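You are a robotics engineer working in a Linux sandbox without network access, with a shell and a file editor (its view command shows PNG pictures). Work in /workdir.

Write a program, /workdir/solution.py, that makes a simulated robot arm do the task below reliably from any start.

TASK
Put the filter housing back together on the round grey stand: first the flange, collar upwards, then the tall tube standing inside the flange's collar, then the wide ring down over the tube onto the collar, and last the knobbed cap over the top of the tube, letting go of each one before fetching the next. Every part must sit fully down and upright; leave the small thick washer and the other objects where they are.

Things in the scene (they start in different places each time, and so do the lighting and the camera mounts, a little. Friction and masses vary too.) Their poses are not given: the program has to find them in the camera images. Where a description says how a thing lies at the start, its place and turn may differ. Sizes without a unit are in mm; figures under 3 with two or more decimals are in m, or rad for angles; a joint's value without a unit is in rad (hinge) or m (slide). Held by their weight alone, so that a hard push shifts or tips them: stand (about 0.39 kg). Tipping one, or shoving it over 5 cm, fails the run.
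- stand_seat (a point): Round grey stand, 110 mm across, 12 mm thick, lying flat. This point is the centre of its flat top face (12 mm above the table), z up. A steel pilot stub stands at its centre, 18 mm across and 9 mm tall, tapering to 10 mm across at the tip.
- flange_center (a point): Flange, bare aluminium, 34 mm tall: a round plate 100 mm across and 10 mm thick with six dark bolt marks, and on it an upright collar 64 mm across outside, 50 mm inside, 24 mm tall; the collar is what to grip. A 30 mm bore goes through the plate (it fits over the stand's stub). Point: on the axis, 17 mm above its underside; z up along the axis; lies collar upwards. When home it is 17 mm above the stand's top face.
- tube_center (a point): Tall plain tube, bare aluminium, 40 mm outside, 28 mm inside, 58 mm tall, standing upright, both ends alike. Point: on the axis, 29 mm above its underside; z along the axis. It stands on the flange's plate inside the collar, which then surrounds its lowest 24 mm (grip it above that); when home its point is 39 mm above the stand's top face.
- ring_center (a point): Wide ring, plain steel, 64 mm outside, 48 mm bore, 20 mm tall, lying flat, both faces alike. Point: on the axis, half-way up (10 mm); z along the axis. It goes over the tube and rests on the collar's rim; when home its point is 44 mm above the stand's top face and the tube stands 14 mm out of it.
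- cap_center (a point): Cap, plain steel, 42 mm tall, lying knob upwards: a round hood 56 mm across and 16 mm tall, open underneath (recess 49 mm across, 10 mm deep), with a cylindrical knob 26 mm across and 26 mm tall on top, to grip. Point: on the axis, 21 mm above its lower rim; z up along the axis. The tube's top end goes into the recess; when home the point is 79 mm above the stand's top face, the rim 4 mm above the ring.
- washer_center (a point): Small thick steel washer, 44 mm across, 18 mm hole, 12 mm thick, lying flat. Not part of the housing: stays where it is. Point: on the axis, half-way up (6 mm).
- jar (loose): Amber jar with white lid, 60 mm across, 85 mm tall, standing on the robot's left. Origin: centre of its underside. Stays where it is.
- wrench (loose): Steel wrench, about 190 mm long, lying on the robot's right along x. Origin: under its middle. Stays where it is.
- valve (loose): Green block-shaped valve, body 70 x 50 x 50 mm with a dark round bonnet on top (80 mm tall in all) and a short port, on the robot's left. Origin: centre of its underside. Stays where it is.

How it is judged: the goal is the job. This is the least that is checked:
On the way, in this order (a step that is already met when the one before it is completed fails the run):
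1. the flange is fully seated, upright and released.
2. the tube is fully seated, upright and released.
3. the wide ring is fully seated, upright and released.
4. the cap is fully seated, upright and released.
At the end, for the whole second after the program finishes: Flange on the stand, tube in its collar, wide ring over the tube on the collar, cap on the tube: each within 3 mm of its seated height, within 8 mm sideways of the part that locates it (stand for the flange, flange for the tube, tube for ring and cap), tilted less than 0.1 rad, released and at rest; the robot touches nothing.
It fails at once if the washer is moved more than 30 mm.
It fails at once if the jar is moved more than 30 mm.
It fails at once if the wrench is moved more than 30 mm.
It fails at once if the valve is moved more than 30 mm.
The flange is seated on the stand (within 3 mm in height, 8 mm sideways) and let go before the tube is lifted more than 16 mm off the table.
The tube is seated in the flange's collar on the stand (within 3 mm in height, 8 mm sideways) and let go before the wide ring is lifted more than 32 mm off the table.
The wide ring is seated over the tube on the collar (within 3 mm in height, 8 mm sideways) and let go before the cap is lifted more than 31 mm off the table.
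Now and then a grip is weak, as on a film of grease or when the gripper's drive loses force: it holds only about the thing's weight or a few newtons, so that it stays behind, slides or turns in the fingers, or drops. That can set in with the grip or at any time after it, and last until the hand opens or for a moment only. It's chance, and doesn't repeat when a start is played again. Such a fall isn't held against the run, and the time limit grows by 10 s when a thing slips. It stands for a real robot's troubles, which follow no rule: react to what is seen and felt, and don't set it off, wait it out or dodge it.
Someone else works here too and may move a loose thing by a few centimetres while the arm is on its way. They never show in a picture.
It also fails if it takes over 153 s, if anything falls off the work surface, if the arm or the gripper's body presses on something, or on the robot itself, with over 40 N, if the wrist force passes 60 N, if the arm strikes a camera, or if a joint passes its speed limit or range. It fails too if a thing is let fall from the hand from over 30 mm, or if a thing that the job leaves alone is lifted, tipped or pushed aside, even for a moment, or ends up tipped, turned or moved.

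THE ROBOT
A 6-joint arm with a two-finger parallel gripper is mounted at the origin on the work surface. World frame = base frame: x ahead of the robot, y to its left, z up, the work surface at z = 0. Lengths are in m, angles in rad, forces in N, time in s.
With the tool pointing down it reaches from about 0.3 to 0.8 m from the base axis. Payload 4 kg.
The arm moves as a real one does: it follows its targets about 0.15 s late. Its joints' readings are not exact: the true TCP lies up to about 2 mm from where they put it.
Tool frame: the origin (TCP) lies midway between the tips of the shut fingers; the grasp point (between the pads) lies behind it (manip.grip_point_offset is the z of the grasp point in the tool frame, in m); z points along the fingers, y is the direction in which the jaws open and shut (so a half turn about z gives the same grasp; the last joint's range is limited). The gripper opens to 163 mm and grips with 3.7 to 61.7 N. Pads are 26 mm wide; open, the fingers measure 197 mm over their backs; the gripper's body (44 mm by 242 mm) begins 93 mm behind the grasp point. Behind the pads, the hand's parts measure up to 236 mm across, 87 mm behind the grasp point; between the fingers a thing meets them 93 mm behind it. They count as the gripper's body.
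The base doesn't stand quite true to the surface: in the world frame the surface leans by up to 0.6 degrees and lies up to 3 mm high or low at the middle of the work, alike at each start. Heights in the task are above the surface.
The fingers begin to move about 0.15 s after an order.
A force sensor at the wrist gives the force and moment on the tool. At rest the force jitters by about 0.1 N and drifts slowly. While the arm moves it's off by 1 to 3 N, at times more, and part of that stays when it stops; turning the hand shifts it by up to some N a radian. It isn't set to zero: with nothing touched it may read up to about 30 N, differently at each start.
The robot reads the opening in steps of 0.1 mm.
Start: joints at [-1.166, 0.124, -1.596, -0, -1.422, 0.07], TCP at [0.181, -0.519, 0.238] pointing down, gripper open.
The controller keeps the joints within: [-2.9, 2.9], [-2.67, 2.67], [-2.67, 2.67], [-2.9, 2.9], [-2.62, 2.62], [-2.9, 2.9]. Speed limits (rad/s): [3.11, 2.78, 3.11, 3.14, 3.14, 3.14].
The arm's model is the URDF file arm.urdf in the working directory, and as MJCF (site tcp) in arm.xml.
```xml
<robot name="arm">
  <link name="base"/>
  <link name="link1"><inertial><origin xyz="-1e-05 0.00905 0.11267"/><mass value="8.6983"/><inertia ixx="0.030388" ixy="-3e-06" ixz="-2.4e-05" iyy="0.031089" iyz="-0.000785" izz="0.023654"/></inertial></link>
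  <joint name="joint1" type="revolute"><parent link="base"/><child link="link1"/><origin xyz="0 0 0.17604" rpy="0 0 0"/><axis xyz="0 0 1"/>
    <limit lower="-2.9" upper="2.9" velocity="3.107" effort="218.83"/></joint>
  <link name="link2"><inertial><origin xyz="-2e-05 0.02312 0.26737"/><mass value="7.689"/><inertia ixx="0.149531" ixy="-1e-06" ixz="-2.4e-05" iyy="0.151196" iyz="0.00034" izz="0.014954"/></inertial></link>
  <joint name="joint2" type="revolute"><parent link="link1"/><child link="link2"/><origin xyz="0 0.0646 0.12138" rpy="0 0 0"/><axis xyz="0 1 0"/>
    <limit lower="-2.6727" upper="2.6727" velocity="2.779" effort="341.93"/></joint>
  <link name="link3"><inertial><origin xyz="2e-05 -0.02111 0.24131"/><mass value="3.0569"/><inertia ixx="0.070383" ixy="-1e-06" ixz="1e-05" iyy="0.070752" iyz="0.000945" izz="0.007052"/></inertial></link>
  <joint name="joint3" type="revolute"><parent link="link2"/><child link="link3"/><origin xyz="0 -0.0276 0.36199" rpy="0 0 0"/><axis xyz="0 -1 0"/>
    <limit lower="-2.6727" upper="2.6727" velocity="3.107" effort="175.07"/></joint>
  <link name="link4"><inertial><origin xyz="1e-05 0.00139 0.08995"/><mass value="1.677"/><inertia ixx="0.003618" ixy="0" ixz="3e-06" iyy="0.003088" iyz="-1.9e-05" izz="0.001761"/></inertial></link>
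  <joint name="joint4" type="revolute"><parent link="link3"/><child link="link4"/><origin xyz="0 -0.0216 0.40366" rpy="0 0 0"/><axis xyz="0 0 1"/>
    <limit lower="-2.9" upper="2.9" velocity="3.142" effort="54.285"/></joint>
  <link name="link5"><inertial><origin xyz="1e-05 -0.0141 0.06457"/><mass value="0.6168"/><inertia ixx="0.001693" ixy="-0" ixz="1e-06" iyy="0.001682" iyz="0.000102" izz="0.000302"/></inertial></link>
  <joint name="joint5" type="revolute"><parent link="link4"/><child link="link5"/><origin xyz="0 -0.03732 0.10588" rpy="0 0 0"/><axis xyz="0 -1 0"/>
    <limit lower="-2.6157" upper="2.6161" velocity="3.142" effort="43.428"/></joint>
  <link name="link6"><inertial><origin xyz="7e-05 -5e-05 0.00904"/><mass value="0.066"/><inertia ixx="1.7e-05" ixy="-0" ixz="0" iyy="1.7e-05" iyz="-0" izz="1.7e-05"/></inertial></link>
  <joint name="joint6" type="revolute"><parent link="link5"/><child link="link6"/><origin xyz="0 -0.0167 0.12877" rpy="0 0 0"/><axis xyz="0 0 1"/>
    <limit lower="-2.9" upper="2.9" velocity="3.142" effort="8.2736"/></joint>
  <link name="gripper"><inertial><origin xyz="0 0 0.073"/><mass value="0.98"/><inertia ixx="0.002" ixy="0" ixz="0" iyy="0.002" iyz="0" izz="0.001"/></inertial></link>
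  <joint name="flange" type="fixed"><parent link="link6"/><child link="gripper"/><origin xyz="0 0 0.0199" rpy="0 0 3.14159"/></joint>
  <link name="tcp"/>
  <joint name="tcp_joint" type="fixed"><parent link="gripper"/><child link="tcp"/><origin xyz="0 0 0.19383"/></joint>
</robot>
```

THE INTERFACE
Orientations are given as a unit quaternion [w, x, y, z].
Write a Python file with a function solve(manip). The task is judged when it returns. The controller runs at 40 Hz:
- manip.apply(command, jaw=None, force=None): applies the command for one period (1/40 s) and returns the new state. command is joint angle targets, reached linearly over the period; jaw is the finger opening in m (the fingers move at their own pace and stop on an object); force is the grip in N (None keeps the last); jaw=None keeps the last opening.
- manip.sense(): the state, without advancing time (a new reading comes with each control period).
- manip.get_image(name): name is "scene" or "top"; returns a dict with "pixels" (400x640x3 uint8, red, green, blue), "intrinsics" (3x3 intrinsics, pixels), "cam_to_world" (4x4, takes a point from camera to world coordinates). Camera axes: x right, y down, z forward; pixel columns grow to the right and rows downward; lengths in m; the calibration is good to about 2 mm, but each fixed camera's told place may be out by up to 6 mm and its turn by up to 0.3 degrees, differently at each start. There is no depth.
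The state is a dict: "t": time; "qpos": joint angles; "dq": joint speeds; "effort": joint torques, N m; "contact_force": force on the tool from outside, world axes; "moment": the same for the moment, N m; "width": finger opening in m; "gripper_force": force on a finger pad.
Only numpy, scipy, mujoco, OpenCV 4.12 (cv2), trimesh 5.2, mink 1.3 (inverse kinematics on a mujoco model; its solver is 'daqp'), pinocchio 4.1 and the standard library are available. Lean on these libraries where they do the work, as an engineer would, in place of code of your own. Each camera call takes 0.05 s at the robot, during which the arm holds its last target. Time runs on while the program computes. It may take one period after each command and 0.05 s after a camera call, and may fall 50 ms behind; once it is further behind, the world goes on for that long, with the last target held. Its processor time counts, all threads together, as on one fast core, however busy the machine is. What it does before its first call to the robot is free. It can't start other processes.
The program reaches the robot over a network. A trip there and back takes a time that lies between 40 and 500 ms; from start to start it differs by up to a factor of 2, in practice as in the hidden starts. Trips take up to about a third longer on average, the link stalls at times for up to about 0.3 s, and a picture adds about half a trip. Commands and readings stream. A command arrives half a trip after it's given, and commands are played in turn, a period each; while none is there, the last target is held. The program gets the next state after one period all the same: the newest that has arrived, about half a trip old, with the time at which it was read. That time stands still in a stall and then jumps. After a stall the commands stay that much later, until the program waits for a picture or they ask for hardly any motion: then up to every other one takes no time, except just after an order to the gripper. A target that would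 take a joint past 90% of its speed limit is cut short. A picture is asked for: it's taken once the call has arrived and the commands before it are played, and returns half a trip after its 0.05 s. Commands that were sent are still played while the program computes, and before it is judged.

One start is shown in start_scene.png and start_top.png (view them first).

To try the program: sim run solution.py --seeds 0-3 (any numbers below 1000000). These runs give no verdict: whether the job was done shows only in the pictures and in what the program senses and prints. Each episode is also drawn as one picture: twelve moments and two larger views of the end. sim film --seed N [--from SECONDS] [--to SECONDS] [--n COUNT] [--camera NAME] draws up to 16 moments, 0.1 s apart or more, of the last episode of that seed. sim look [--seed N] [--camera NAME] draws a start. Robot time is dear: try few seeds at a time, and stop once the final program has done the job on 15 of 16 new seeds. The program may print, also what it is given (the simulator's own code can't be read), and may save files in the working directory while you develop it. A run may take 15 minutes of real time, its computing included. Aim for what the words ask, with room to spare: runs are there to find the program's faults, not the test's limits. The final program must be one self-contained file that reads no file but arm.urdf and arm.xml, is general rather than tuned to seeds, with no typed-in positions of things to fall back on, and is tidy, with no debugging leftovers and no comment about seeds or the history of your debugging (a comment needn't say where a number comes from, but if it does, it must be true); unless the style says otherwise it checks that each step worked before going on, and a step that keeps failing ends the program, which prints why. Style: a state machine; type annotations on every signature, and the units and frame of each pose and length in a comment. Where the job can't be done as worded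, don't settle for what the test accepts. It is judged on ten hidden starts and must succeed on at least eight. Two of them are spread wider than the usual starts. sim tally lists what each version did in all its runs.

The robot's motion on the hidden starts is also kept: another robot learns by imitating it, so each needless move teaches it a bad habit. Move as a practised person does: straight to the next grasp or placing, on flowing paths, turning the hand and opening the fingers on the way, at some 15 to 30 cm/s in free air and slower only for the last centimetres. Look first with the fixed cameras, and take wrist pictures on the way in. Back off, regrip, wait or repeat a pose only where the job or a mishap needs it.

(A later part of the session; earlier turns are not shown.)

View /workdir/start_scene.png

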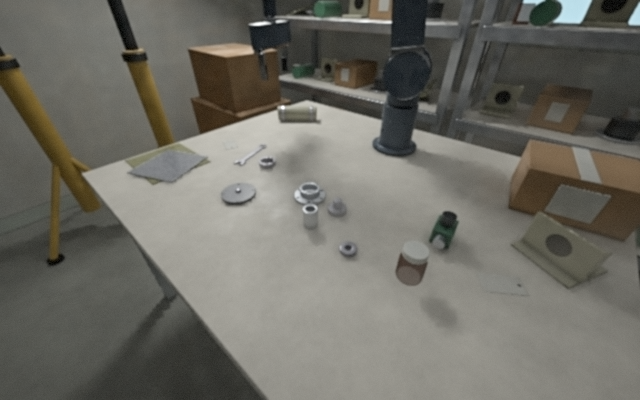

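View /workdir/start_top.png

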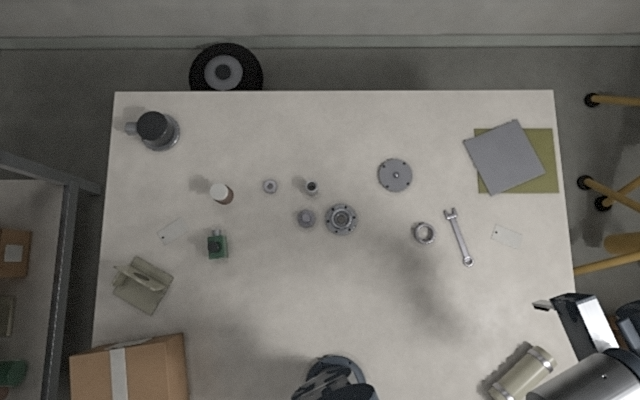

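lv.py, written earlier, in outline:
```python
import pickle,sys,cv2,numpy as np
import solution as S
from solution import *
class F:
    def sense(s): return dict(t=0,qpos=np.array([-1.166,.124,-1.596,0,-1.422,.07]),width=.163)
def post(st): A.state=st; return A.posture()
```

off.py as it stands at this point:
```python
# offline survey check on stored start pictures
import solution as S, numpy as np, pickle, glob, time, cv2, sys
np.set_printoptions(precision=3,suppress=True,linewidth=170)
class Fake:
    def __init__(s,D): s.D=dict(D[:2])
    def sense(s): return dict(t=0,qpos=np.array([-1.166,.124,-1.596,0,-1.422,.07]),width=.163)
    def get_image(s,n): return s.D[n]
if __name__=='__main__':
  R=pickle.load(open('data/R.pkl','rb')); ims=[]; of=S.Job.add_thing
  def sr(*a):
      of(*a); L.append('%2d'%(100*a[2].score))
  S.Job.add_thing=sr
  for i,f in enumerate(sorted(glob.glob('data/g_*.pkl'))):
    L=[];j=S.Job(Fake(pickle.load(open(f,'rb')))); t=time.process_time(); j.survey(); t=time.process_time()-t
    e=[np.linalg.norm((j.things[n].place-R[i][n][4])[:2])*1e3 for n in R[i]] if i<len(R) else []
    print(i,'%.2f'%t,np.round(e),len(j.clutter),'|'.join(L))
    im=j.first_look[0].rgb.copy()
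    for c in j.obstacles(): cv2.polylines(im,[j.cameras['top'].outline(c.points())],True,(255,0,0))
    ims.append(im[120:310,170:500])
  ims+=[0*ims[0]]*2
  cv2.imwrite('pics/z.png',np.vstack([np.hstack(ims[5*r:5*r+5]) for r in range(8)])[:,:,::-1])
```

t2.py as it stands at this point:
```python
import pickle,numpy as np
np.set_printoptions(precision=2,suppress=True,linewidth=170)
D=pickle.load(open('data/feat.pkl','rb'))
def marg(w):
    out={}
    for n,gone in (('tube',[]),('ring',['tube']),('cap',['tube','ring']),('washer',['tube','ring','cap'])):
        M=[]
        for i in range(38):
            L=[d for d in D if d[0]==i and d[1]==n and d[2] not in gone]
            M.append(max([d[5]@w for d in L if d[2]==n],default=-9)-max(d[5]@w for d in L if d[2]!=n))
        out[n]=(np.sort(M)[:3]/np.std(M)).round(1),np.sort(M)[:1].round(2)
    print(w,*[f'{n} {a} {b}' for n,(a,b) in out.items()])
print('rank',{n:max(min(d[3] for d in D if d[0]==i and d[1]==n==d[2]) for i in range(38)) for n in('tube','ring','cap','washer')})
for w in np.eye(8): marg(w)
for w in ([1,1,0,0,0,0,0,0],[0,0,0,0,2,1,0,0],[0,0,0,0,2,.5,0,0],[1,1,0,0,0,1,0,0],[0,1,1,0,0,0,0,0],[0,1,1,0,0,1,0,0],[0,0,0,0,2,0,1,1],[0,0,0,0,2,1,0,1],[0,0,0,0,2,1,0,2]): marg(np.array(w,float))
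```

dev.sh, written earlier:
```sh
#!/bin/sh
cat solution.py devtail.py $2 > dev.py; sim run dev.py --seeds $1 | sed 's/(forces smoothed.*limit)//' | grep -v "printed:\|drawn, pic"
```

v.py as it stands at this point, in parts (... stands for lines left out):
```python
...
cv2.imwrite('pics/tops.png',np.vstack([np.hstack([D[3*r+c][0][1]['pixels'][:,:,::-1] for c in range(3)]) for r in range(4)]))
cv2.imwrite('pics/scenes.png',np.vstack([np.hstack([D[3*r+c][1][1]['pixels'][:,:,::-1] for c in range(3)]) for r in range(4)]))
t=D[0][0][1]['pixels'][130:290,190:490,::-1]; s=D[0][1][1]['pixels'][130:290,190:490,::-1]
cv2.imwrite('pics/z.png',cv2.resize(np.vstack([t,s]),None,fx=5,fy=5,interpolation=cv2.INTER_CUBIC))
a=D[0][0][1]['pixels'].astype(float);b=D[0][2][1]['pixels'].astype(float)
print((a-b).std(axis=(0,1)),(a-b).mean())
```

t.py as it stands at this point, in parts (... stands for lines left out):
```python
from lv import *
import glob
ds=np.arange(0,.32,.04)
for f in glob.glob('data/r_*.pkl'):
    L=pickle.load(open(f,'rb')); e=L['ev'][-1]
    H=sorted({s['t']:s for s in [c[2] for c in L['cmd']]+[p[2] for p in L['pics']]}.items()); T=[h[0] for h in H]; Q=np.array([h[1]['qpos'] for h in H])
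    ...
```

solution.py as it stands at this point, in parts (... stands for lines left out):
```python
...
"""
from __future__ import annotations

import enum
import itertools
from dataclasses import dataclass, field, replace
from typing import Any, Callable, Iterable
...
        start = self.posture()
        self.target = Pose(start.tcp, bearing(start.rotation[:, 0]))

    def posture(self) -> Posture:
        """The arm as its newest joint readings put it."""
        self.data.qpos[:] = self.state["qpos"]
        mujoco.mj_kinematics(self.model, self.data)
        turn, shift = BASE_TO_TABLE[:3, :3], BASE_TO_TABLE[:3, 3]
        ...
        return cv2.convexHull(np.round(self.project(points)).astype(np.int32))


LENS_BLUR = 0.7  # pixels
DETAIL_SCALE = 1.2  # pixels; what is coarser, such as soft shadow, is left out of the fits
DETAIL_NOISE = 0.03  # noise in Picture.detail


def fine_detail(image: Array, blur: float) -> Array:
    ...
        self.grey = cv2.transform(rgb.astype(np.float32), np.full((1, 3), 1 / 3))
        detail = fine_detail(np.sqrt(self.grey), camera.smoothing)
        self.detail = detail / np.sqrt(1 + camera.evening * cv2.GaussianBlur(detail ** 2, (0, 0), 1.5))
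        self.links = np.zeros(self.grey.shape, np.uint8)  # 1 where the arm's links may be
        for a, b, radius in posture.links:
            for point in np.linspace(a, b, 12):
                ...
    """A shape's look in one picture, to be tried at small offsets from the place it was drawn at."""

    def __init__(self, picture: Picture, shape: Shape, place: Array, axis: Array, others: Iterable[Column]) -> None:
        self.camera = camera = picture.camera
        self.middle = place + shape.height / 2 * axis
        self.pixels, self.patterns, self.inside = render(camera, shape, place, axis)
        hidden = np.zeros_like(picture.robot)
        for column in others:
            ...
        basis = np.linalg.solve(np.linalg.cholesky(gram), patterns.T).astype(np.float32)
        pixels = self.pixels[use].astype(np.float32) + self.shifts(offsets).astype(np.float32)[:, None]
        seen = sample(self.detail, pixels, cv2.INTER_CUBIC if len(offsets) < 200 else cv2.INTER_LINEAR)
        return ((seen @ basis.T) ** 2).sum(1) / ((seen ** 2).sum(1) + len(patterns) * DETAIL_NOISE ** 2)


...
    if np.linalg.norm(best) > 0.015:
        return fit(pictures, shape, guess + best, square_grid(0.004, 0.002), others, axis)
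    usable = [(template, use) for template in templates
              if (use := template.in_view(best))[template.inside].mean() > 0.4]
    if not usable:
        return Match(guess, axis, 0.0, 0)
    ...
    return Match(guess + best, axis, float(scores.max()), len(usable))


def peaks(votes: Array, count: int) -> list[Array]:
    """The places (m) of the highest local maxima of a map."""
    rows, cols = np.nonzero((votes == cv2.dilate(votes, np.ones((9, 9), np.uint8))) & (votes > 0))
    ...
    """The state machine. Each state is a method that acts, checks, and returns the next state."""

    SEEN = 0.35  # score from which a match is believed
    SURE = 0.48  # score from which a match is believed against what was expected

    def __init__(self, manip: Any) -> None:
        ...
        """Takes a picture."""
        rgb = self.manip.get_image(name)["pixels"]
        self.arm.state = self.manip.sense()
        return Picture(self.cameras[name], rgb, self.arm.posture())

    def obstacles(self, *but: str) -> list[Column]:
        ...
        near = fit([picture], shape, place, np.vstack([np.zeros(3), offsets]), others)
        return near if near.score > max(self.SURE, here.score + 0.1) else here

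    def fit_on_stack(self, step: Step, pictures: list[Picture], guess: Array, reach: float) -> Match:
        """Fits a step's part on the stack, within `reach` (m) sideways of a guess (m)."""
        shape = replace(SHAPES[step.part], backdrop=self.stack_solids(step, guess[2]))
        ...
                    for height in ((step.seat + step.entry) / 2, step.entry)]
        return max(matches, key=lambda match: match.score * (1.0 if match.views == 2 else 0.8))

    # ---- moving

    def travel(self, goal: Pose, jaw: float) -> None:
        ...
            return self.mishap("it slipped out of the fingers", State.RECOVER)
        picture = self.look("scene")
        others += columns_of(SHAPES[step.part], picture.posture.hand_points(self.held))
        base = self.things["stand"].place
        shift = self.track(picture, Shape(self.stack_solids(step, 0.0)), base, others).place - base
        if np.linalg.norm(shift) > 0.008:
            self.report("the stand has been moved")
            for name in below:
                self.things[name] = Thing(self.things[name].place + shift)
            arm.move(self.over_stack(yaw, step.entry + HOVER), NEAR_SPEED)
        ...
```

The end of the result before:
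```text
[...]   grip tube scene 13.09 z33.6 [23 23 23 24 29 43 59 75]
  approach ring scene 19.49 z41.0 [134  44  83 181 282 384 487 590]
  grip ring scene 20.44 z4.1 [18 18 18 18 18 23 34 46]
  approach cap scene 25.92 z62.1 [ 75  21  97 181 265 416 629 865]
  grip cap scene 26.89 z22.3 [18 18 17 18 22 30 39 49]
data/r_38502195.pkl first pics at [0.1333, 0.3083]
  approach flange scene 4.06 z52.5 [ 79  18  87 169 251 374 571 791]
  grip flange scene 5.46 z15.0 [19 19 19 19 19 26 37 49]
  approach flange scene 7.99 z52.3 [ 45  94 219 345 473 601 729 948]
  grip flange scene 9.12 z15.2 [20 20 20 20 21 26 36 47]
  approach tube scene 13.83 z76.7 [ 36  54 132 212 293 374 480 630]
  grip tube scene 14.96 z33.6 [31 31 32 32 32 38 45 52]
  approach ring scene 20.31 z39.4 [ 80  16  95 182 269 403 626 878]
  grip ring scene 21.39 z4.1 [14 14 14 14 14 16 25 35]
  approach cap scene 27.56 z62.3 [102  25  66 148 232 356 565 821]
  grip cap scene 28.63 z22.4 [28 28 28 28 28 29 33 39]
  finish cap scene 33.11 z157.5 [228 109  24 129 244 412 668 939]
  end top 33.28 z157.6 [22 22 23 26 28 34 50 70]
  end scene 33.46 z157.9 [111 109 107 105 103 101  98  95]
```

```bash
cd /workdir; python - <<'E'
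s=open('solution.py').read()
def rep(a,b):
    global s
    assert a in s,a
    s=s.replace(a,b)
rep('''    def posture(self) -> Posture:
        """The arm as its newest joint readings put it."""
        self.data.qpos[:] = self.state["qpos"]''','''    def posture(self, ago: float = 0.0) -> Posture:
        """The arm as its newest joint readings put it, or a short time `ago` (s)."""
        self.data.qpos[:] = self.state["qpos"] - ago * self.state["dq"]''')
rep("return Picture(self.cameras[name], rgb, self.arm.posture())","return Picture(self.cameras[name], rgb, self.arm.posture(PICTURE_AGE))")
rep("LENS_BLUR = 0.7","PICTURE_AGE = 0.08  # s by which a picture is older than the readings that come with it\nLENS_BLUR = 0.7")
open('solution.py','w').write(s)
E
sed -i 's/width=.163)/width=.163,dq=np.zeros(6))/' off.py lv.py
cat > f_jam.py <<'E'
# fault: every part is first aimed 6.5 mm (flange 12 mm) off
_c=Job.carry; _done=set(); _rng=np.random.default_rng()
def _carry(self):
    if self.index not in _done:
        _done.add(self.index); a=_rng.uniform(0,6.28); off=(.012 if self.index==0 else .0068)*heading(a); _S.append('OFF %d'%np.degrees(a))
        r=_c(self)
        if r is State.INSERT:
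            self.things[self.step.onto].place=self.things[self.step.onto].place+off
            self.arm.move(self.over_stack(self.arm.target.yaw,self.step.entry+HOVER),.1)
        return r
    return _c(self)
Job.carry=_carry
_lw=Arm.lower
def _l(self,*a):
    r=_lw(self,*a)
    if r is not None:
        m=r[3:]+WRIST_TO_TCP*np.cross(UP,r[:3]); c=np.cross(UP,m)/r[2]; _S.append('\n cop %d r%.0f F%.1f'%(np.degrees(bearing(c))%360,1e3*np.linalg.norm(c),r[2]))
    return r
Arm.lower=_l
E
cat > f_drop.py <<'E'
# fault: the hand opens once per part somewhere along the carry
_h=Job.haul; _done=set(); _rng=np.random.default_rng(); _D=dict(n=-1)
def _haul(self,goal):
    if self.index not in _done and self.step.part in _PARTS:
        _done.add(self.index); n=int(_rng.uniform(.3,.8)*40*(.5+flat_distance(goal.position,self.arm.target.position)/.28)); _D.update(n=n,w=self.held_width)
    return _h(self,goal)
Job.haul=_haul
def _hook(q,jaw,force):
    _D['n']-=1
    if _D['n']==0: return q,_D['w']+.012,force
    if _D['n']==-7 and 'w' in _D: return q,_D.pop('w')-.014,force
    return q,jaw,force
_fa=Job.find_again
def _f2(self,p):
    m=_fa(self,p); _S.append('\nFOUND %s %d/%d %s %s'%(self.step.part,100*m.score,m.views,m.place*1e3,m.axis)); return m
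Job.find_again=_f2
_PARTS=('flange','tube','ring','cap')
E
./dev.sh 4-5 f_jam.py; ./dev.sh 6-8 f_drop.py
```

```text
seed 4: ran (48.49 s, 0.88 s of it while the program computed)
  peaks : {'wrist_N': 16.81, 'joint_speed': 0.29}
    11.2 s, flange: it caught on the rim
    18.3 s, tube: it caught on the rim
    19.9 s, tube: it caught on the rim
    20.7 s, tube: it will not go on
    35.3 s, ring: it caught on the rim
    The housing is together.
    app 74/1 d0.6 | OFF 146 | car 59/1 d3.1 | 
     cop 314 r22 F4.5 | HOME fl 64/1 d3.8 | HOME fl 80/1 d2.3 | z15.0 x-2.6 | 
     cop 122 r63 F5.0 | z0.4 x-2.6 | app 56/1 d3.1 | HOME fl 71/2 d1.5 | OFF 77 | car 74/1 d2.6 | 
     cop 199 r14 F5.9 | HOME tu 55/1 d3.9 | HOME tu 64/1 d3.4 | z30.0 x-0.1 | 
     cop 50 r13 F9.2 | HOME tu 43/1 d4.0 | HOME tu 56/1 d3.5 | z30.0 x-0.1 | 
     cop 70 r24 F5.6 | HOME tu 57/1 d3.8 | HOME tu 64/1 d2.4 | z23.7 x-0.1 | 
     cop 162 r32 F5.6 | app 38/1 d3.1 | car 73/1 d2.8 | 
     cop 159 r10 F7.1 | z0.0 x-0.5 | app 57/1 d1.9 | HOME tu 72/2 d2.7 | OFF 297 | car 72/1 d2.2 | 
     cop 131 r31 F12.0 | HOME ri 48/1 d5.2 | HOME ri 74/1 d4.0 | z40.0 x1.9 | 
     cop 286 r32 F4.2 | z0.0 x1.9 | app 77/1 d1.4 | HOME ri 63/2 d2.3 | OFF 146 | car 69/1 d2.1 | 
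     cop 35 r15 F4.1 | z0.1 x1.6 | HOME ca 63/1 d1.0
    log 36160379
seed 5: ran (47.18 s, 1.31 s of it while the program computed)
  peaks : {'wrist_N': 20.04, 'joint_speed': 0.3}
    7.3 s, flange: it slipped out of the fingers
    23.5 s, tube: it caught on the rim
    33.4 s, ring: it caught on the rim
    43.1 s, cap: it caught on the rim
    The housing is together.
    app 51/1 d0.6 | OFF 230 | app 55/1 d0.2 | car 61/1 d2.4 | 
     cop 236 r12 F4.3 | z-0.0 x-0.2 | app 66/1 d1.1 | HOME fl 74/2 d0.4 | OFF 350 | car 72/1 d2.5 | 
     cop 347 r23 F7.1 | HOME tu 60/1 d4.7 | HOME tu 74/1 d2.2 | z30.0 x-2.1 | 
     cop 170 r19 F5.8 | z0.1 x-2.1 | app 59/1 d1.1 | HOME tu 69/2 d1.2 | OFF 68 | car 74/1 d2.3 | 
     cop 278 r36 F7.4 | HOME ri 32/1 d5.4 | HOME ri 61/1 d2.8 | z40.0 x-0.2 | 
     cop 41 r17 F4.0 | z0.8 x-0.2 | app 70/1 d1.9 | HOME ri 71/2 d2.7 | OFF 292 | car 68/1 d1.8 | 
     cop 124 r29 F6.8 | HOME ca 47/1 d5.4 | HOME ca 67/1 d4.0 | z16.0 x2.0 | 
     cop 140 r10 F5.0 | z0.3 x2.0 | HOME ca 67/1 d0.8
    log 37043160
2 run
seed 6: ran (86.34 s, 9.42 s of it while the program computed)
  peaks : {'wrist_N': 14.23, 'joint_speed': 0.62}
    6.5 s, flange: it slipped out of the fingers
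    9.8 s, flange: it slipped out of the fingers
    21.6 s, tube: it slipped out of the fingers
    36.4 s, ring: it slipped out of the fingers
    50.4 s, cap: it slipped out of the fingers
    56.0 s, cap: it lies on its side
    61.0 s, cap: the fingers missed it
    67.0 s, cap: it lies on its side
    The housing is together.
    app 59/1 d0.6 | app 59/1 d1.0 | app 54/1 d1.2 | car 65/1 d2.6 | z-0.1 x0.3 | app 81/1 d0.9 | HOME fl 74/2 d1.3 | HOME tu 64/2 d1.2 | 
    FOUND tube 71/2 [568.8 136.6   0. ] [0. 0. 1.] | app 69/1 d1.3 | car 70/1 d2.9 | z-0.1 x-0.7 | app 82/1 d0.7 | HOME tu 77/2 d1.2 | HOME ri 53/2 d1.6 | 
    FOUND ring 54/2 [472.2 145.2   0. ] [0. 0. 1.] | app 72/1 d1.3 | car 70/1 d2.4 | z-0.1 x1.9 | app 69/1 d0.6 | HOME ri 63/2 d1.0 | car 65/1 d3.8 | z28.0 x-1.3 | HOME ca 40/2 d7.4 | 
    FOUND cap 43/2 [ 382.1 -193.8   32.2] [ 0.4 -0.8 -0.5] | HOME ca 41/2 d7.2 | 
    FOUND cap 42/2 [ 382.1 -193.8   32.2] [ 0.4 -0.8 -0.5] | HOME ca 43/2 d7.2 | 
    FOUND cap 47/2 [ 405.2 -240.4   32.2] [ 0.1  0.9 -0.5] | HOME ca 41/2 d7.2 | 
    FOUND cap 44/2 [ 405.4 -241.3   32.2] [ 0.2  0.9 -0.5] | app 71/1 d5.4 | car 66/1 d3.7 | HOME ca 54/1 d4.2 | HOME ca 0/0 d0.0 | z9.3 x-0.8 | HOME ca 69/1 d2.6
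    log 39761180
seed 7: ran (27.69 s, 1.74 s of it while the program computed)
  peaks : {'wrist_N': 18.9, 'joint_speed': 0.34}
    6.9 s, flange: it slipped out of the fingers
    12.5 s, flange: it has been moved
    14.4 s, flange: the fingers closed to 84 mm
    17.3 s, flange: the fingers closed to 85 mm
    20.2 s, flange: the fingers closed to 88 mm
    23.1 s, flange: the fingers closed to 87 mm
    26.1 s, flange: the fingers closed to 91 mm
    Stopped: the flange keeps going wrong; last, the fingers closed to 91 mm
    app 60/1 d0.3 | HOME fl 26/2 d1.6 | 
    FOUND flange 48/2 [ 597.4 -140.     0. ] [0. 0. 1.] | app 41/1 d7.7 | app 42/1 d2.3 | app 41/1 d2.8 | app 40/1 d3.8 | app 46/1 d5.5
    log 35723600
seed 8: ran (59.15 s, 8.45 s of it while the program computed)
  peaks : {'wrist_N': 15.55, 'joint_speed': 0.43}; upsets: ['flange was moved 16 mm at 3.8 s']
    4.6 s, flange: it has been moved
    7.2 s, flange: it slipped out of the fingers
    20.0 s, tube: it slipped out of the fingers
    22.0 s, tube: it is home
    27.7 s, ring: it slipped out of the fingers
    40.8 s, cap: it slipped out of the fingers
    50.5 s, cap: it met nothing where its seat should be
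    56.1 s, cap: it is home
    The housing is together.
    app 63/1 d16.7 | HOME fl 45/2 d1.8 | 
    FOUND flange 68/2 [445.4  56.6   0. ] [0. 0. 1.] | app 78/1 d0.8 | car 61/1 d2.1 | z-0.0 x1.4 | app 69/1 d2.0 | HOME fl 72/1 d1.3 | HOME tu 60/2 d4.9 | 
    FOUND tube 60/2 [440.5 -77.7  22. ] [0. 0. 1.] | app 77/1 d1.3 | car 50/1 d7.3 | z52.0 x0.0 | HOME ri 45/2 d5.4 | 
    FOUND ring 57/2 [457.6  63.2   0. ] [0. 0. 1.] | app 77/1 d1.3 | car 50/1 d7.3 | z0.0 x0.6 | app 70/1 d3.0 | HOME ri 55/2 d2.0 | HOME ca 43/2 d4.8 | 
    FOUND cap 56/2 [ 466.6 -200.6    0. ] [0. 0. 1.] | app 58/1 d3.1 | car 58/1 d4.5 | z-5.0 x-1.5 | HOME ca 38/2 d9.4 | 
    FOUND cap 38/2 [447.8 -72.1  70. ] [0. 0. 1.] | HOME ca 40/2 d5.9 | 
    FOUND cap 40/2 [444.2 -73.1  70. ] [0. 0. 1.]
    log 39245775
3 run
```

```bash
cd /workdir; cat > rec.py <<'E'
from lv import *
tiles=[]
for tag in sys.argv[1:]:
    L=load(tag)
    for n,im,s,lab in L['pics'][2:]:
        if lab[:3] not in('rec','end','sta','put'): continue
        e=([e for e in L['ev'] if e[2]>=s['t']-1e-6] or L['ev'][-1:])[0]; c=Camera(im,.5,0); c.pose=e[5][int(n=='scene')]
        if lab[:3]=='rec' and post(s).tcp[2]<.16: continue
        p=e[4][lab.split()[1]] if ' ' in lab else e[4]['stand']; ce=np.round(c.project((p+e[4]['stand'])/2+[0,0,.02])); W=111
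        z=cv2.resize(cv2.getRectSubPix(im['pixels'],(W,W),tuple(ce)),None,fx=3,fy=3,interpolation=cv2.INTER_CUBIC); m=lambda p:tuple(np.round((p-ce+W/2)*3-.5).astype(int))
        cv2.circle(z,m(c.project(p)),2,(255,0,0),-1); cv2.putText(z,'%s %s %.1f'%(tag[-3:],lab,s['t']),(2,12),0,.45,(255,255,0)); tiles.append(z)
tiles+=[0*z]*(-len(tiles)%6)
cv2.imwrite('pics/z.png',cv2.convertScaleAbs(np.vstack([np.hstack(tiles[r:r+6]) for r in range(0,len(tiles),6)])[:,:,::-1],alpha=1.3))
E
python rec.py 39761180 35723600 39245775; sim film --seed 6 --from 55 --to 76 --n 16
```

View /workdir/pics/z.png

```text
picture: /workdir/pics/part_0_6.png
```

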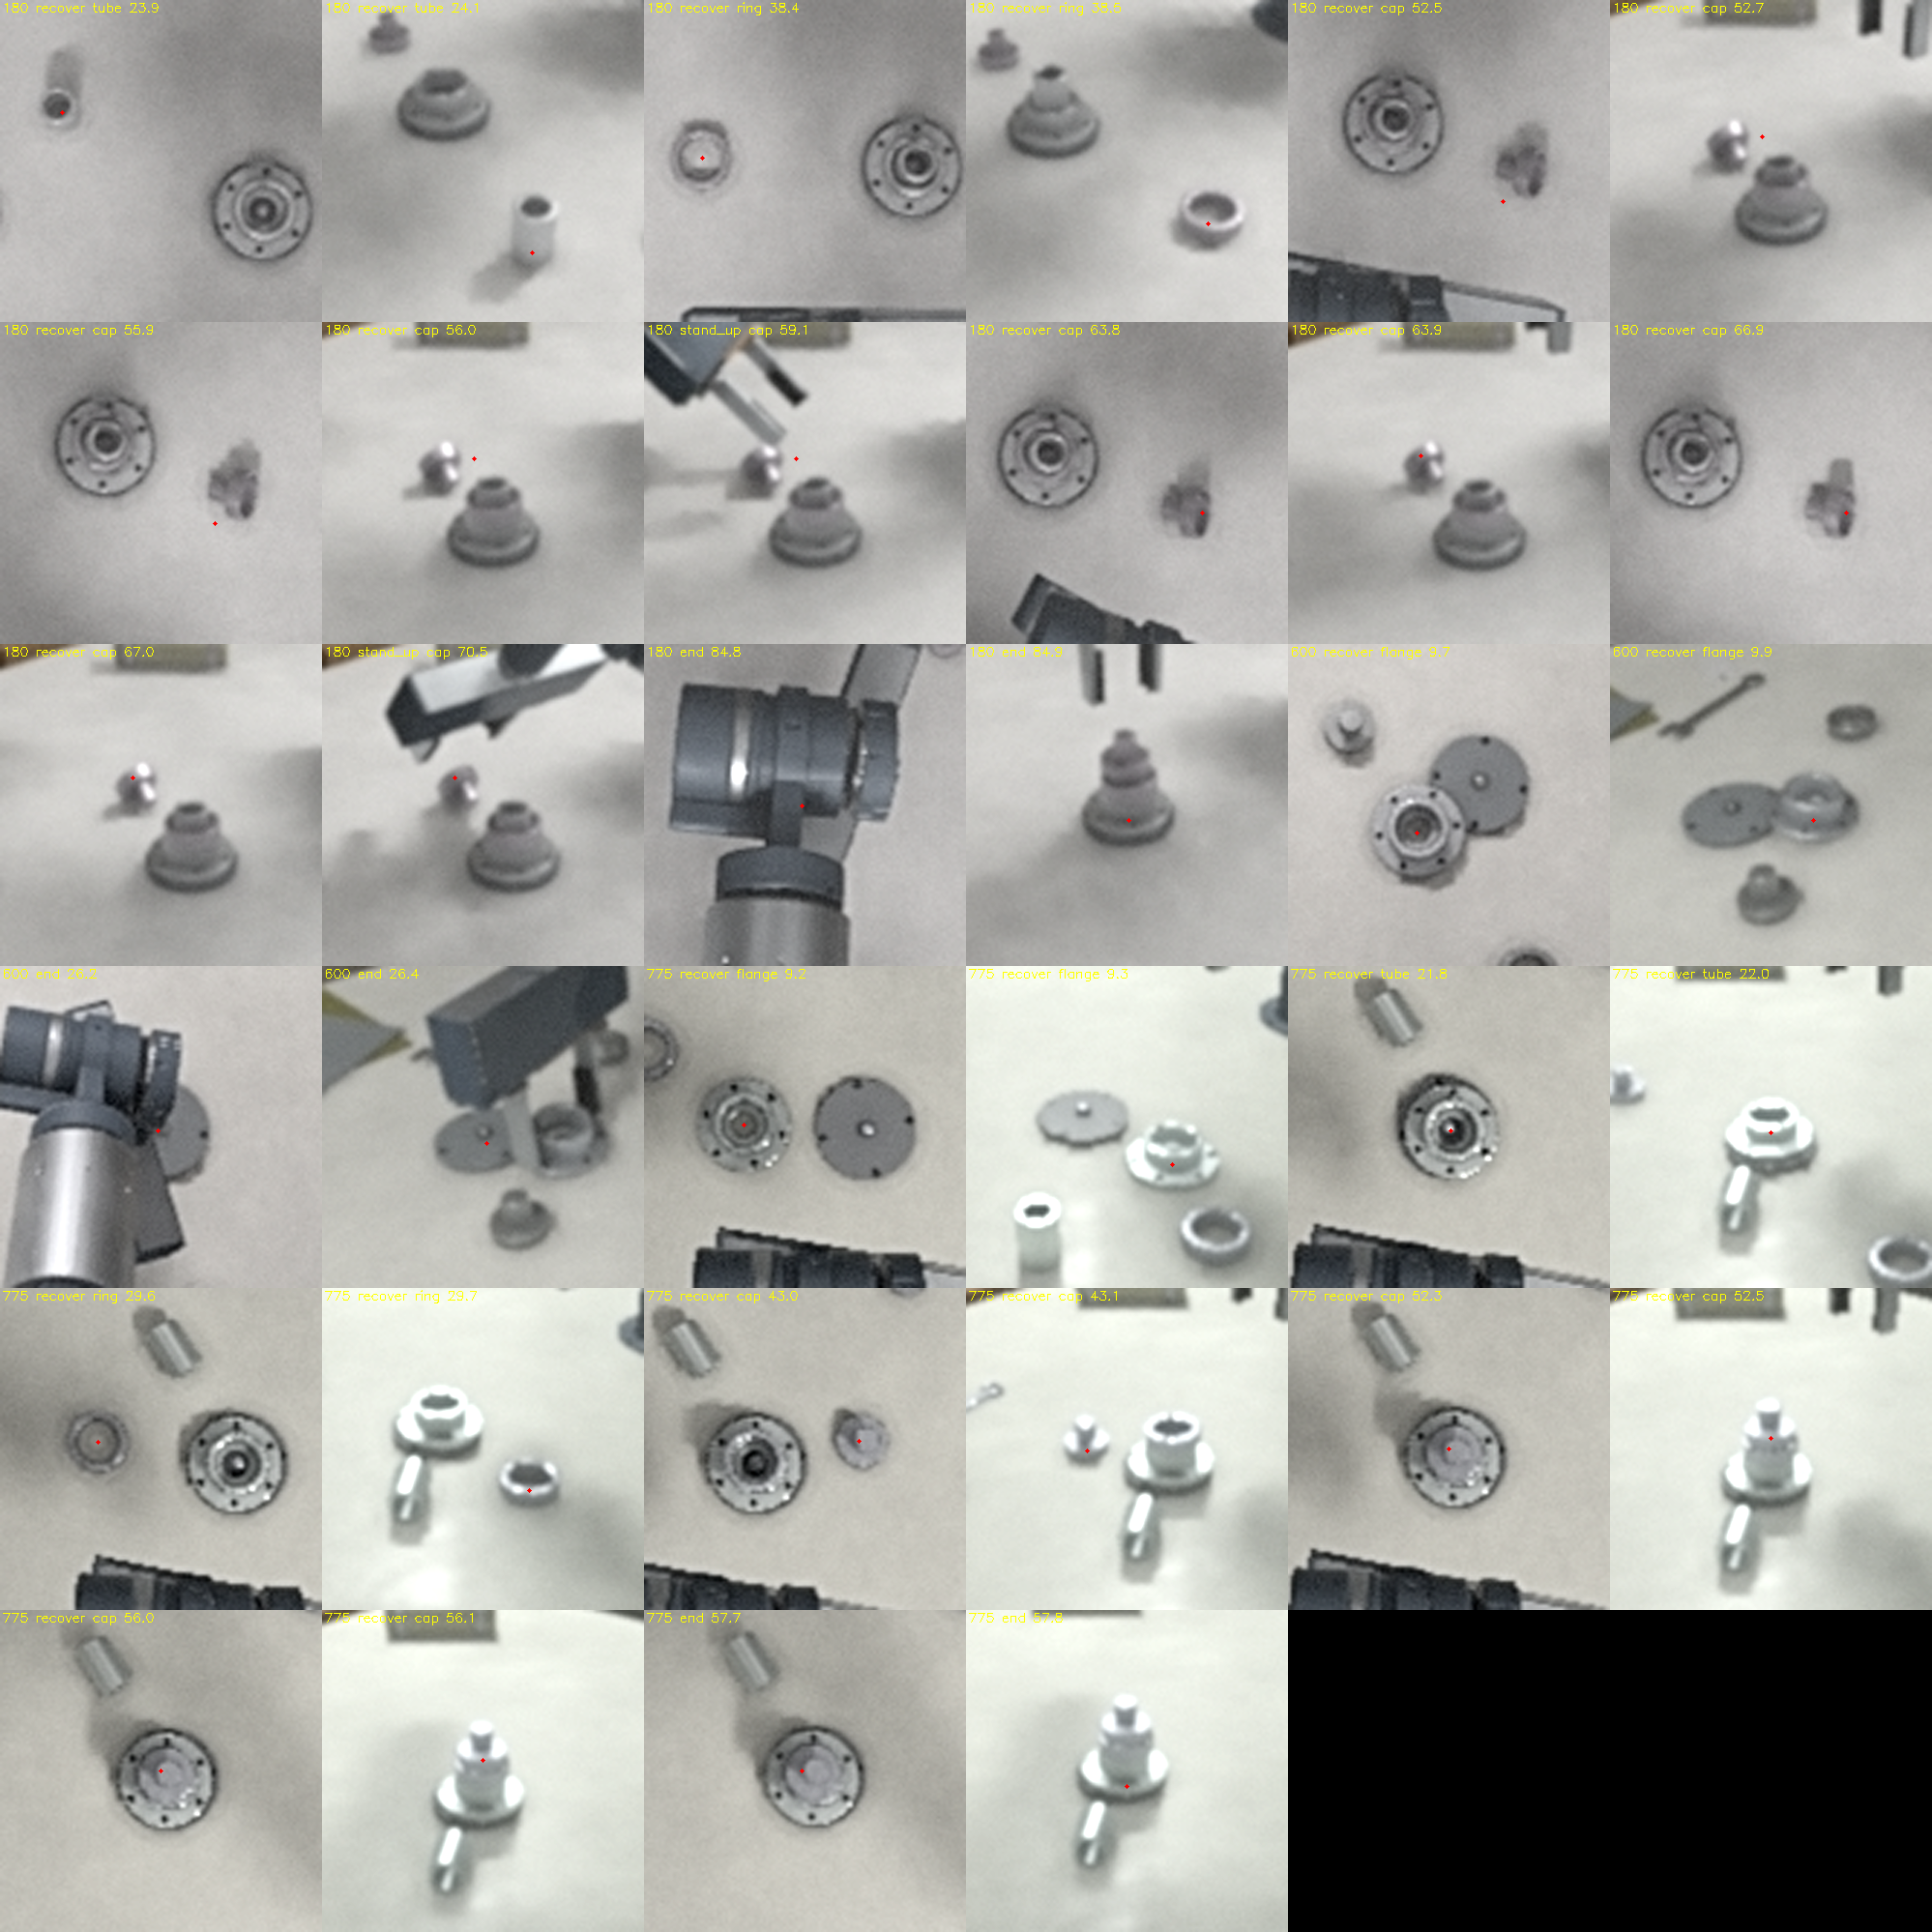

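```bash
cd /workdir; cp solution.py v1.py; python - <<'E'
s=open('solution.py').read()
def cut(a,b,new):
    global s
    i=s.index(a); j=s.index(b,i) if b else len(s); s=s[:i]+new+s[j:]
def rep(a,b):
    global s
    assert a in s,a
    s=s.replace(a,b)
rep("import enum\n","import copy\nimport enum\n")
rep("DETAIL_NOISE = 0.03  # noise in Picture.detail\n","")
rep("        self.links = np.zeros(self.grey.shape, np.uint8)","        self.floor = 0.03  # detail fainter than this counts for little in a fit\n        self.links = np.zeros(self.grey.shape, np.uint8)")
rep("        self.camera = camera = picture.camera\n","        self.camera = camera = picture.camera\n        self.floor = picture.floor\n")
rep("len(patterns) * DETAIL_NOISE ** 2","len(patterns) * self.floor ** 2")
rep("[template.inside].mean() > 0.4]","[template.inside].mean() > 0.3]")
rep("def peaks(",'''def leftover(picture: Picture, shape: Shape, place: Array) -> Picture:
    """The picture without the detail that a shape standing at a place (m) explains.

    Fits to it favour strong detail, so that traces of what was taken away do not pass for a part.
    """
    pixels, patterns, _ = render(picture.camera, shape, place, UP)
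    cols, rows = np.clip(pixels, 0, np.array(picture.detail.shape[::-1]) - 1).T
    patterns = patterns * (picture.robot[rows, cols] == 0)[:, None]
    gram = patterns.T @ patterns + 0.02 * np.eye(patterns.shape[1])
    rest = copy.copy(picture)
    rest.detail, rest.floor = picture.detail.copy(), 0.07
    rest.detail[rows, cols] -= patterns @ np.linalg.solve(gram, patterns.T @ picture.detail[rows, cols])
    return rest


def refine_tilt(pictures: list[Picture], shape: Shape, match: Match, others: list[Column]) -> Match:
    """Improves a match by letting the shape rise and tilt, as it does when it rests on something."""
    for size in (1.0, 1.0, 0.5, 0.25):
        for rise, turn in ((0.004, 0 * UP), (0, 0.14 * heading(0.0)), (0, 0.14 * heading(np.pi / 2))):
            middle, options = match.place + shape.height / 2 * match.axis, [match]
            for change in (-size, size):
                axis = Rotation.from_rotvec(change * turn).apply(match.axis)
                place = middle + change * rise * UP - shape.height / 2 * axis
                options.append(fit(pictures, shape, place, np.zeros((1, 3)), others, axis))
            match = best_of(options)
    return match


def peaks(''')
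cut("    def fit_on_stack(","    # ---- moving",'''    def stack_shape(self, step: Step) -> Shape:
        """The whole stack before a step, as one shape standing on the table."""
        if step is STEPS[0]:
            return SHAPES["stand"]
        solids = self.stack_solids(step, 0.0)
        on_stand = len(SHAPES["stand"].solids)  # the flange goes first, for its marks
        return Shape(solids[on_stand:] + solids[:on_stand], SHAPES["flange"].marks)

    def without_stack(self, step: Step, pictures: list[Picture]) -> list[Picture]:
        """The pictures less what the stack before a step explains."""
        shape, others = self.stack_shape(step), self.obstacles(step.part, *self.below(step))
        return [leftover(picture, shape, fit([picture], shape, self.things["stand"].place, np.zeros((1, 3)), others).place)
                for picture in pictures]

    def follow_stack(self, shift: Array) -> None:
        """Takes note that the stack has been moved by `shift` (m)."""
        self.report("the stand has been moved")
        for name in self.below(self.step):
            self.things[name] = Thing(self.things[name].place + shift)

    def fit_on_stack(self, step: Step, pictures: list[Picture], guess: Array) -> Match:
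        """Fits a step's part on the stack, near a guess (m)."""
        shape = replace(SHAPES[step.part], backdrop=self.stack_solids(step, guess[2]))
        return fit(pictures, shape, guess, np.zeros((1, 3)), self.obstacles(step.part, *self.below(step)))

    def seen_home(self, step: Step, pictures: list[Picture]) -> bool:
        """Checks that a part that was seated by touch is still there, and sharpens its place."""
        thing = self.things[step.part]
        match = self.fit_on_stack(step, self.without_stack(step, pictures), thing.place)
        if match.views and match.score < self.ADDED:
            return False
        match = self.fit_on_stack(step, pictures, thing.place)
        trust = match.views * (0.5 if self.mishaps[STEPS.index(step)] else 0.25)
        thing.place = thing.place + trust * (match.place - thing.place)
        self.checked = STEPS.index(step) + 1
        return True

    def find_again(self, pictures: list[Picture]) -> Match:
        """Looks everywhere for the part in hand: home, on the table, on its side, or resting on something."""
        step, shape = self.step, SHAPES[self.step.part]
        others, aside = self.obstacles(step.part), self.obstacles(step.part, *self.below(step))
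        centre = self.things[step.onto].place * [1, 1, 0]
        rest = self.without_stack(step, pictures)
        sites = changed_places(self.first_look[0], rest[0], aside, 2)
        matches = [fit(rest, shape, site, square_grid(0.020, 0.002), others)
                   for site in sites + likely_places(rest[0], shape, others, 3)]
        if step.part != "flange":
            matches += [find_fallen(rest, shape, site, others) for site in sites]
        matches += [fit(rest, shape, centre + height * UP, square_grid(0.080, 0.003), aside)
                    for height in np.arange(0.006, step.entry + 0.004, 0.012)]
        loose = max(matches, key=lambda match: match.score * match.views ** 0.5)
        middle = loose.place + shape.height / 2 * loose.axis
        if any(flat_distance(middle, column.base) < column.radius + shape.radius for column in others):
            loose = refine_tilt(rest, shape, loose, aside)
        home = self.fit_on_stack(step, rest, centre + step.seat * UP)
        same = np.linalg.norm(loose.place - home.place) < 0.005 and loose.axis[2] > np.cos(0.1)
        return home if same or home.score > loose.score else loose

''')
rep("    SURE = 0.48","    ADDED = 0.12  # score from which a part is believed to be there, in a picture less the stack\n    SURE = 0.48")
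rep('''        base = self.things["stand"].place
        shift = self.track(picture, Shape(self.stack_solids(step, 0.0)), base, others).place - base
        if np.linalg.norm(shift) > 0.008:
            self.report("the stand has been moved")
            for name in below:
                self.things[name] = Thing(self.things[name].place + shift)
''','''        base = self.things["stand"].place
        shift = self.track(picture, self.stack_shape(step), base, others).place - base
        if np.linalg.norm(shift) > 0.008:
            self.follow_stack(shift)
''')
open('solution.py','w').write(s)
E
cat > rp.py <<'E'
# rebuild a Job from a log at a given time
from lv import *
import solution as S, glob, time
from off import Fake
def job_at(L,t,part):
    j=Job(Fake([p[:2] for p in L['pics'][:2]])); e=[e for e in L['ev'] if e[2]<t][-1]
    for c,p in zip(j.cameras.values(),e[5]): c.pose=p
    j.things={k:Thing(v) for k,v in e[4].items()}; j.clutter=[Column(*c) for c in e[7]]; j.index=[s.part for s in STEPS].index(part); return j
def pics(j,P): return [Picture(j.cameras[n],im['pixels'],post(s)) for n,im,s,_ in P]
E
cat > t.py <<'E'
from rp import *
res={}
for f in sorted(glob.glob('data/r_*.pkl')):
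    if '39245775' in f or '35723600' in f: continue
    L=pickle.load(open(f,'rb')); P=L['pics']
    for k in range(len(P)-1):
        if P[k][0]=='top' and P[k][3][:4]=='grip':
            j=job_at(L,P[k][2]['t'],P[k][3].split()[1])
            for sel,nm in ((slice(k,k+2),'both'),(slice(k+1,k+2),'scene'),(slice(k,k+1),'top')):
                pc=pics(j,P[sel])
                if j.index:
                    st=STEPS[j.index-1]; m=j.fit_on_stack(st,j.without_stack(st,pc),j.things[st.part].place)
                    if m.views: res.setdefault((st.part,nm,'+'),[]).append(m.score)
                st=j.step; m=j.fit_on_stack(st,j.without_stack(st,pc),j.things[st.onto].place*[1,1,0]+st.seat*UP)
                if m.views: res.setdefault((st.part,nm,'-'),[]).append(m.score)
        if P[k][3][:4]=='fini':
            j=job_at(L,P[k][2]['t'],'cap'); st=j.step; m=j.fit_on_stack(st,j.without_stack(st,pics(j,P[k:k+1])),j.things['cap'].place); res.setdefault(('cap','scene','+'),[]).append(m.score)
for k in sorted(res): print(k,np.sort(100*np.array(res[k])).astype(int))
E
cat > t2.py <<'E'
from rp import *
tiles=[]
for tag in sys.argv[1:]:
    L=load(tag); P=L['pics']
    for k in range(len(P)-1):
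        if P[k][0]=='top' and P[k][3][:3] in('rec','sea') and post(P[k][2]).tcp[2]>.16:
            if tag=='39245775' and P[k][2]['t']>25: continue
            j=job_at(L,P[k][2]['t'],P[k][3].split()[1]); pc=pics(j,P[k:k+2]); t=time.time(); m=j.find_again(pc); sh=SHAPES[j.step.part]
            print(tag,P[k][3],P[k][2]['t'],'%d/%d'%(100*m.score,m.views),m.place*1e3,'tilt %.0f dir %.0f'%(np.degrees(np.arccos(m.axis[2])),np.degrees(bearing(m.axis))),'%.1fs'%(time.time()-t))
            turn=Rotation.align_vectors([m.axis],[UP])[0].as_matrix(); pts=m.place+np.vstack([c.points() for c in columns_of(sh,np.zeros(3))])@turn.T
            for p in pc:
                ce=np.round(p.camera.project(m.place+m.axis*sh.height/2)); W=61
                z=cv2.resize(cv2.getRectSubPix(p.rgb,(W,W),tuple(ce)),None,fx=4,fy=4,interpolation=cv2.INTER_CUBIC)
                for u in p.camera.project(pts): cv2.circle(z,tuple(np.round((u-ce+W/2)*4-.5).astype(int)),0,(255,0,0),-1)
                cv2.putText(z,'%s %s %.1f'%(tag[-3:],j.step.part,P[k][2]['t']),(2,12),0,.45,(255,255,0)); tiles.append(z)
tiles+=[0*z]*(-len(tiles)%8)
cv2.imwrite('pics/z.png',cv2.convertScaleAbs(np.vstack([np.hstack(tiles[r:r+8]) for r in range(0,len(tiles),8)])[:,:,::-1],alpha=1.2))
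E
export OPENBLAS_NUM_THREADS=1; python t.py; python t2.py 39761180 35723600 39245775
```

View /workdir/pics/z.png

```text
('cap', 'both', '-') [ 9 11 11 12 13 14 25]
('cap', 'scene', '+') [45 46 47 52 54 54 59]
('cap', 'scene', '-') [ 7 10 12 12 13 14 26]
('cap', 'top', '-') [ 9 12 14 16 18 19 31]
('flange', 'both', '+') [48 51 51 52 53 56 57 58 63]
('flange', 'both', '-') [ 7  8  9 10 12 12 13 15 16 19 25]
('flange', 'scene', '+') [34 40 46 48 48 56]
('flange', 'scene', '-') [4 5 7 8 8]
('flange', 'top', '+') [56 57 58 58 58 59 62 63 66]
('flange', 'top', '-') [12 13 15 15 15 16 18 19 25]
('ring', 'both', '+') [30 32 34 35 36 37 43 60]
('ring', 'both', '-') [18 19 19 20 21 26 28 33]
('ring', 'scene', '+') [38 43 49 49 52 53 57 60]
('ring', 'scene', '-') [17 18 18 18 20 21]
('ring', 'top', '+') [14 15 20 21 24 37 37]
('ring', 'top', '-') [24 25 26 27 27 28 45]
('tube', 'both', '+') [39 48 53 56 57 57 58 67]
('tube', 'both', '-') [ 9 16 19 20 21 22 26 28 36]
('tube', 'scene', '+') [39 48 50 50 54 56]
('tube', 'scene', '-') [ 2  7  9 10 11 15 16]
('tube', 'top', '+') [48 59 62 63 66 67 67]
('tube', 'top', '-') [17 24 28 31 32 34 36 36 37]
39761180 recover tube 23.95 64/2 [568.8 136.6   0. ] tilt 0 dir 0 0.8s
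39761180 recover ring 38.35 50/2 [472.2 145.    0. ] tilt 0 dir 0 1.0s
39761180 recover cap 52.5167 38/2 [ 382.105 -193.847   32.249] tilt 120 dir -60 1.1s
39761180 recover cap 55.875 37/2 [ 382.105 -193.847   32.249] tilt 120 dir -60 1.1s
39761180 recover cap 63.75 43/2 [ 405.226 -240.434   32.249] tilt 120 dir 82 1.1s
39761180 recover cap 66.8917 40/2 [ 405.441 -241.314   32.249] tilt 120 dir 80 1.2s
35723600 recover flange 9.7417 51/2 [ 597.556 -140.394    6.186] tilt 8 dir 135 1.4s
39245775 recover flange 9.1917 64/2 [445.4  56.6   0. ] tilt 0 dir 0 0.7s
39245775 recover tube 21.825 33/2 [529.593 -24.454  20.   ] tilt 90 dir 37 0.7s
```

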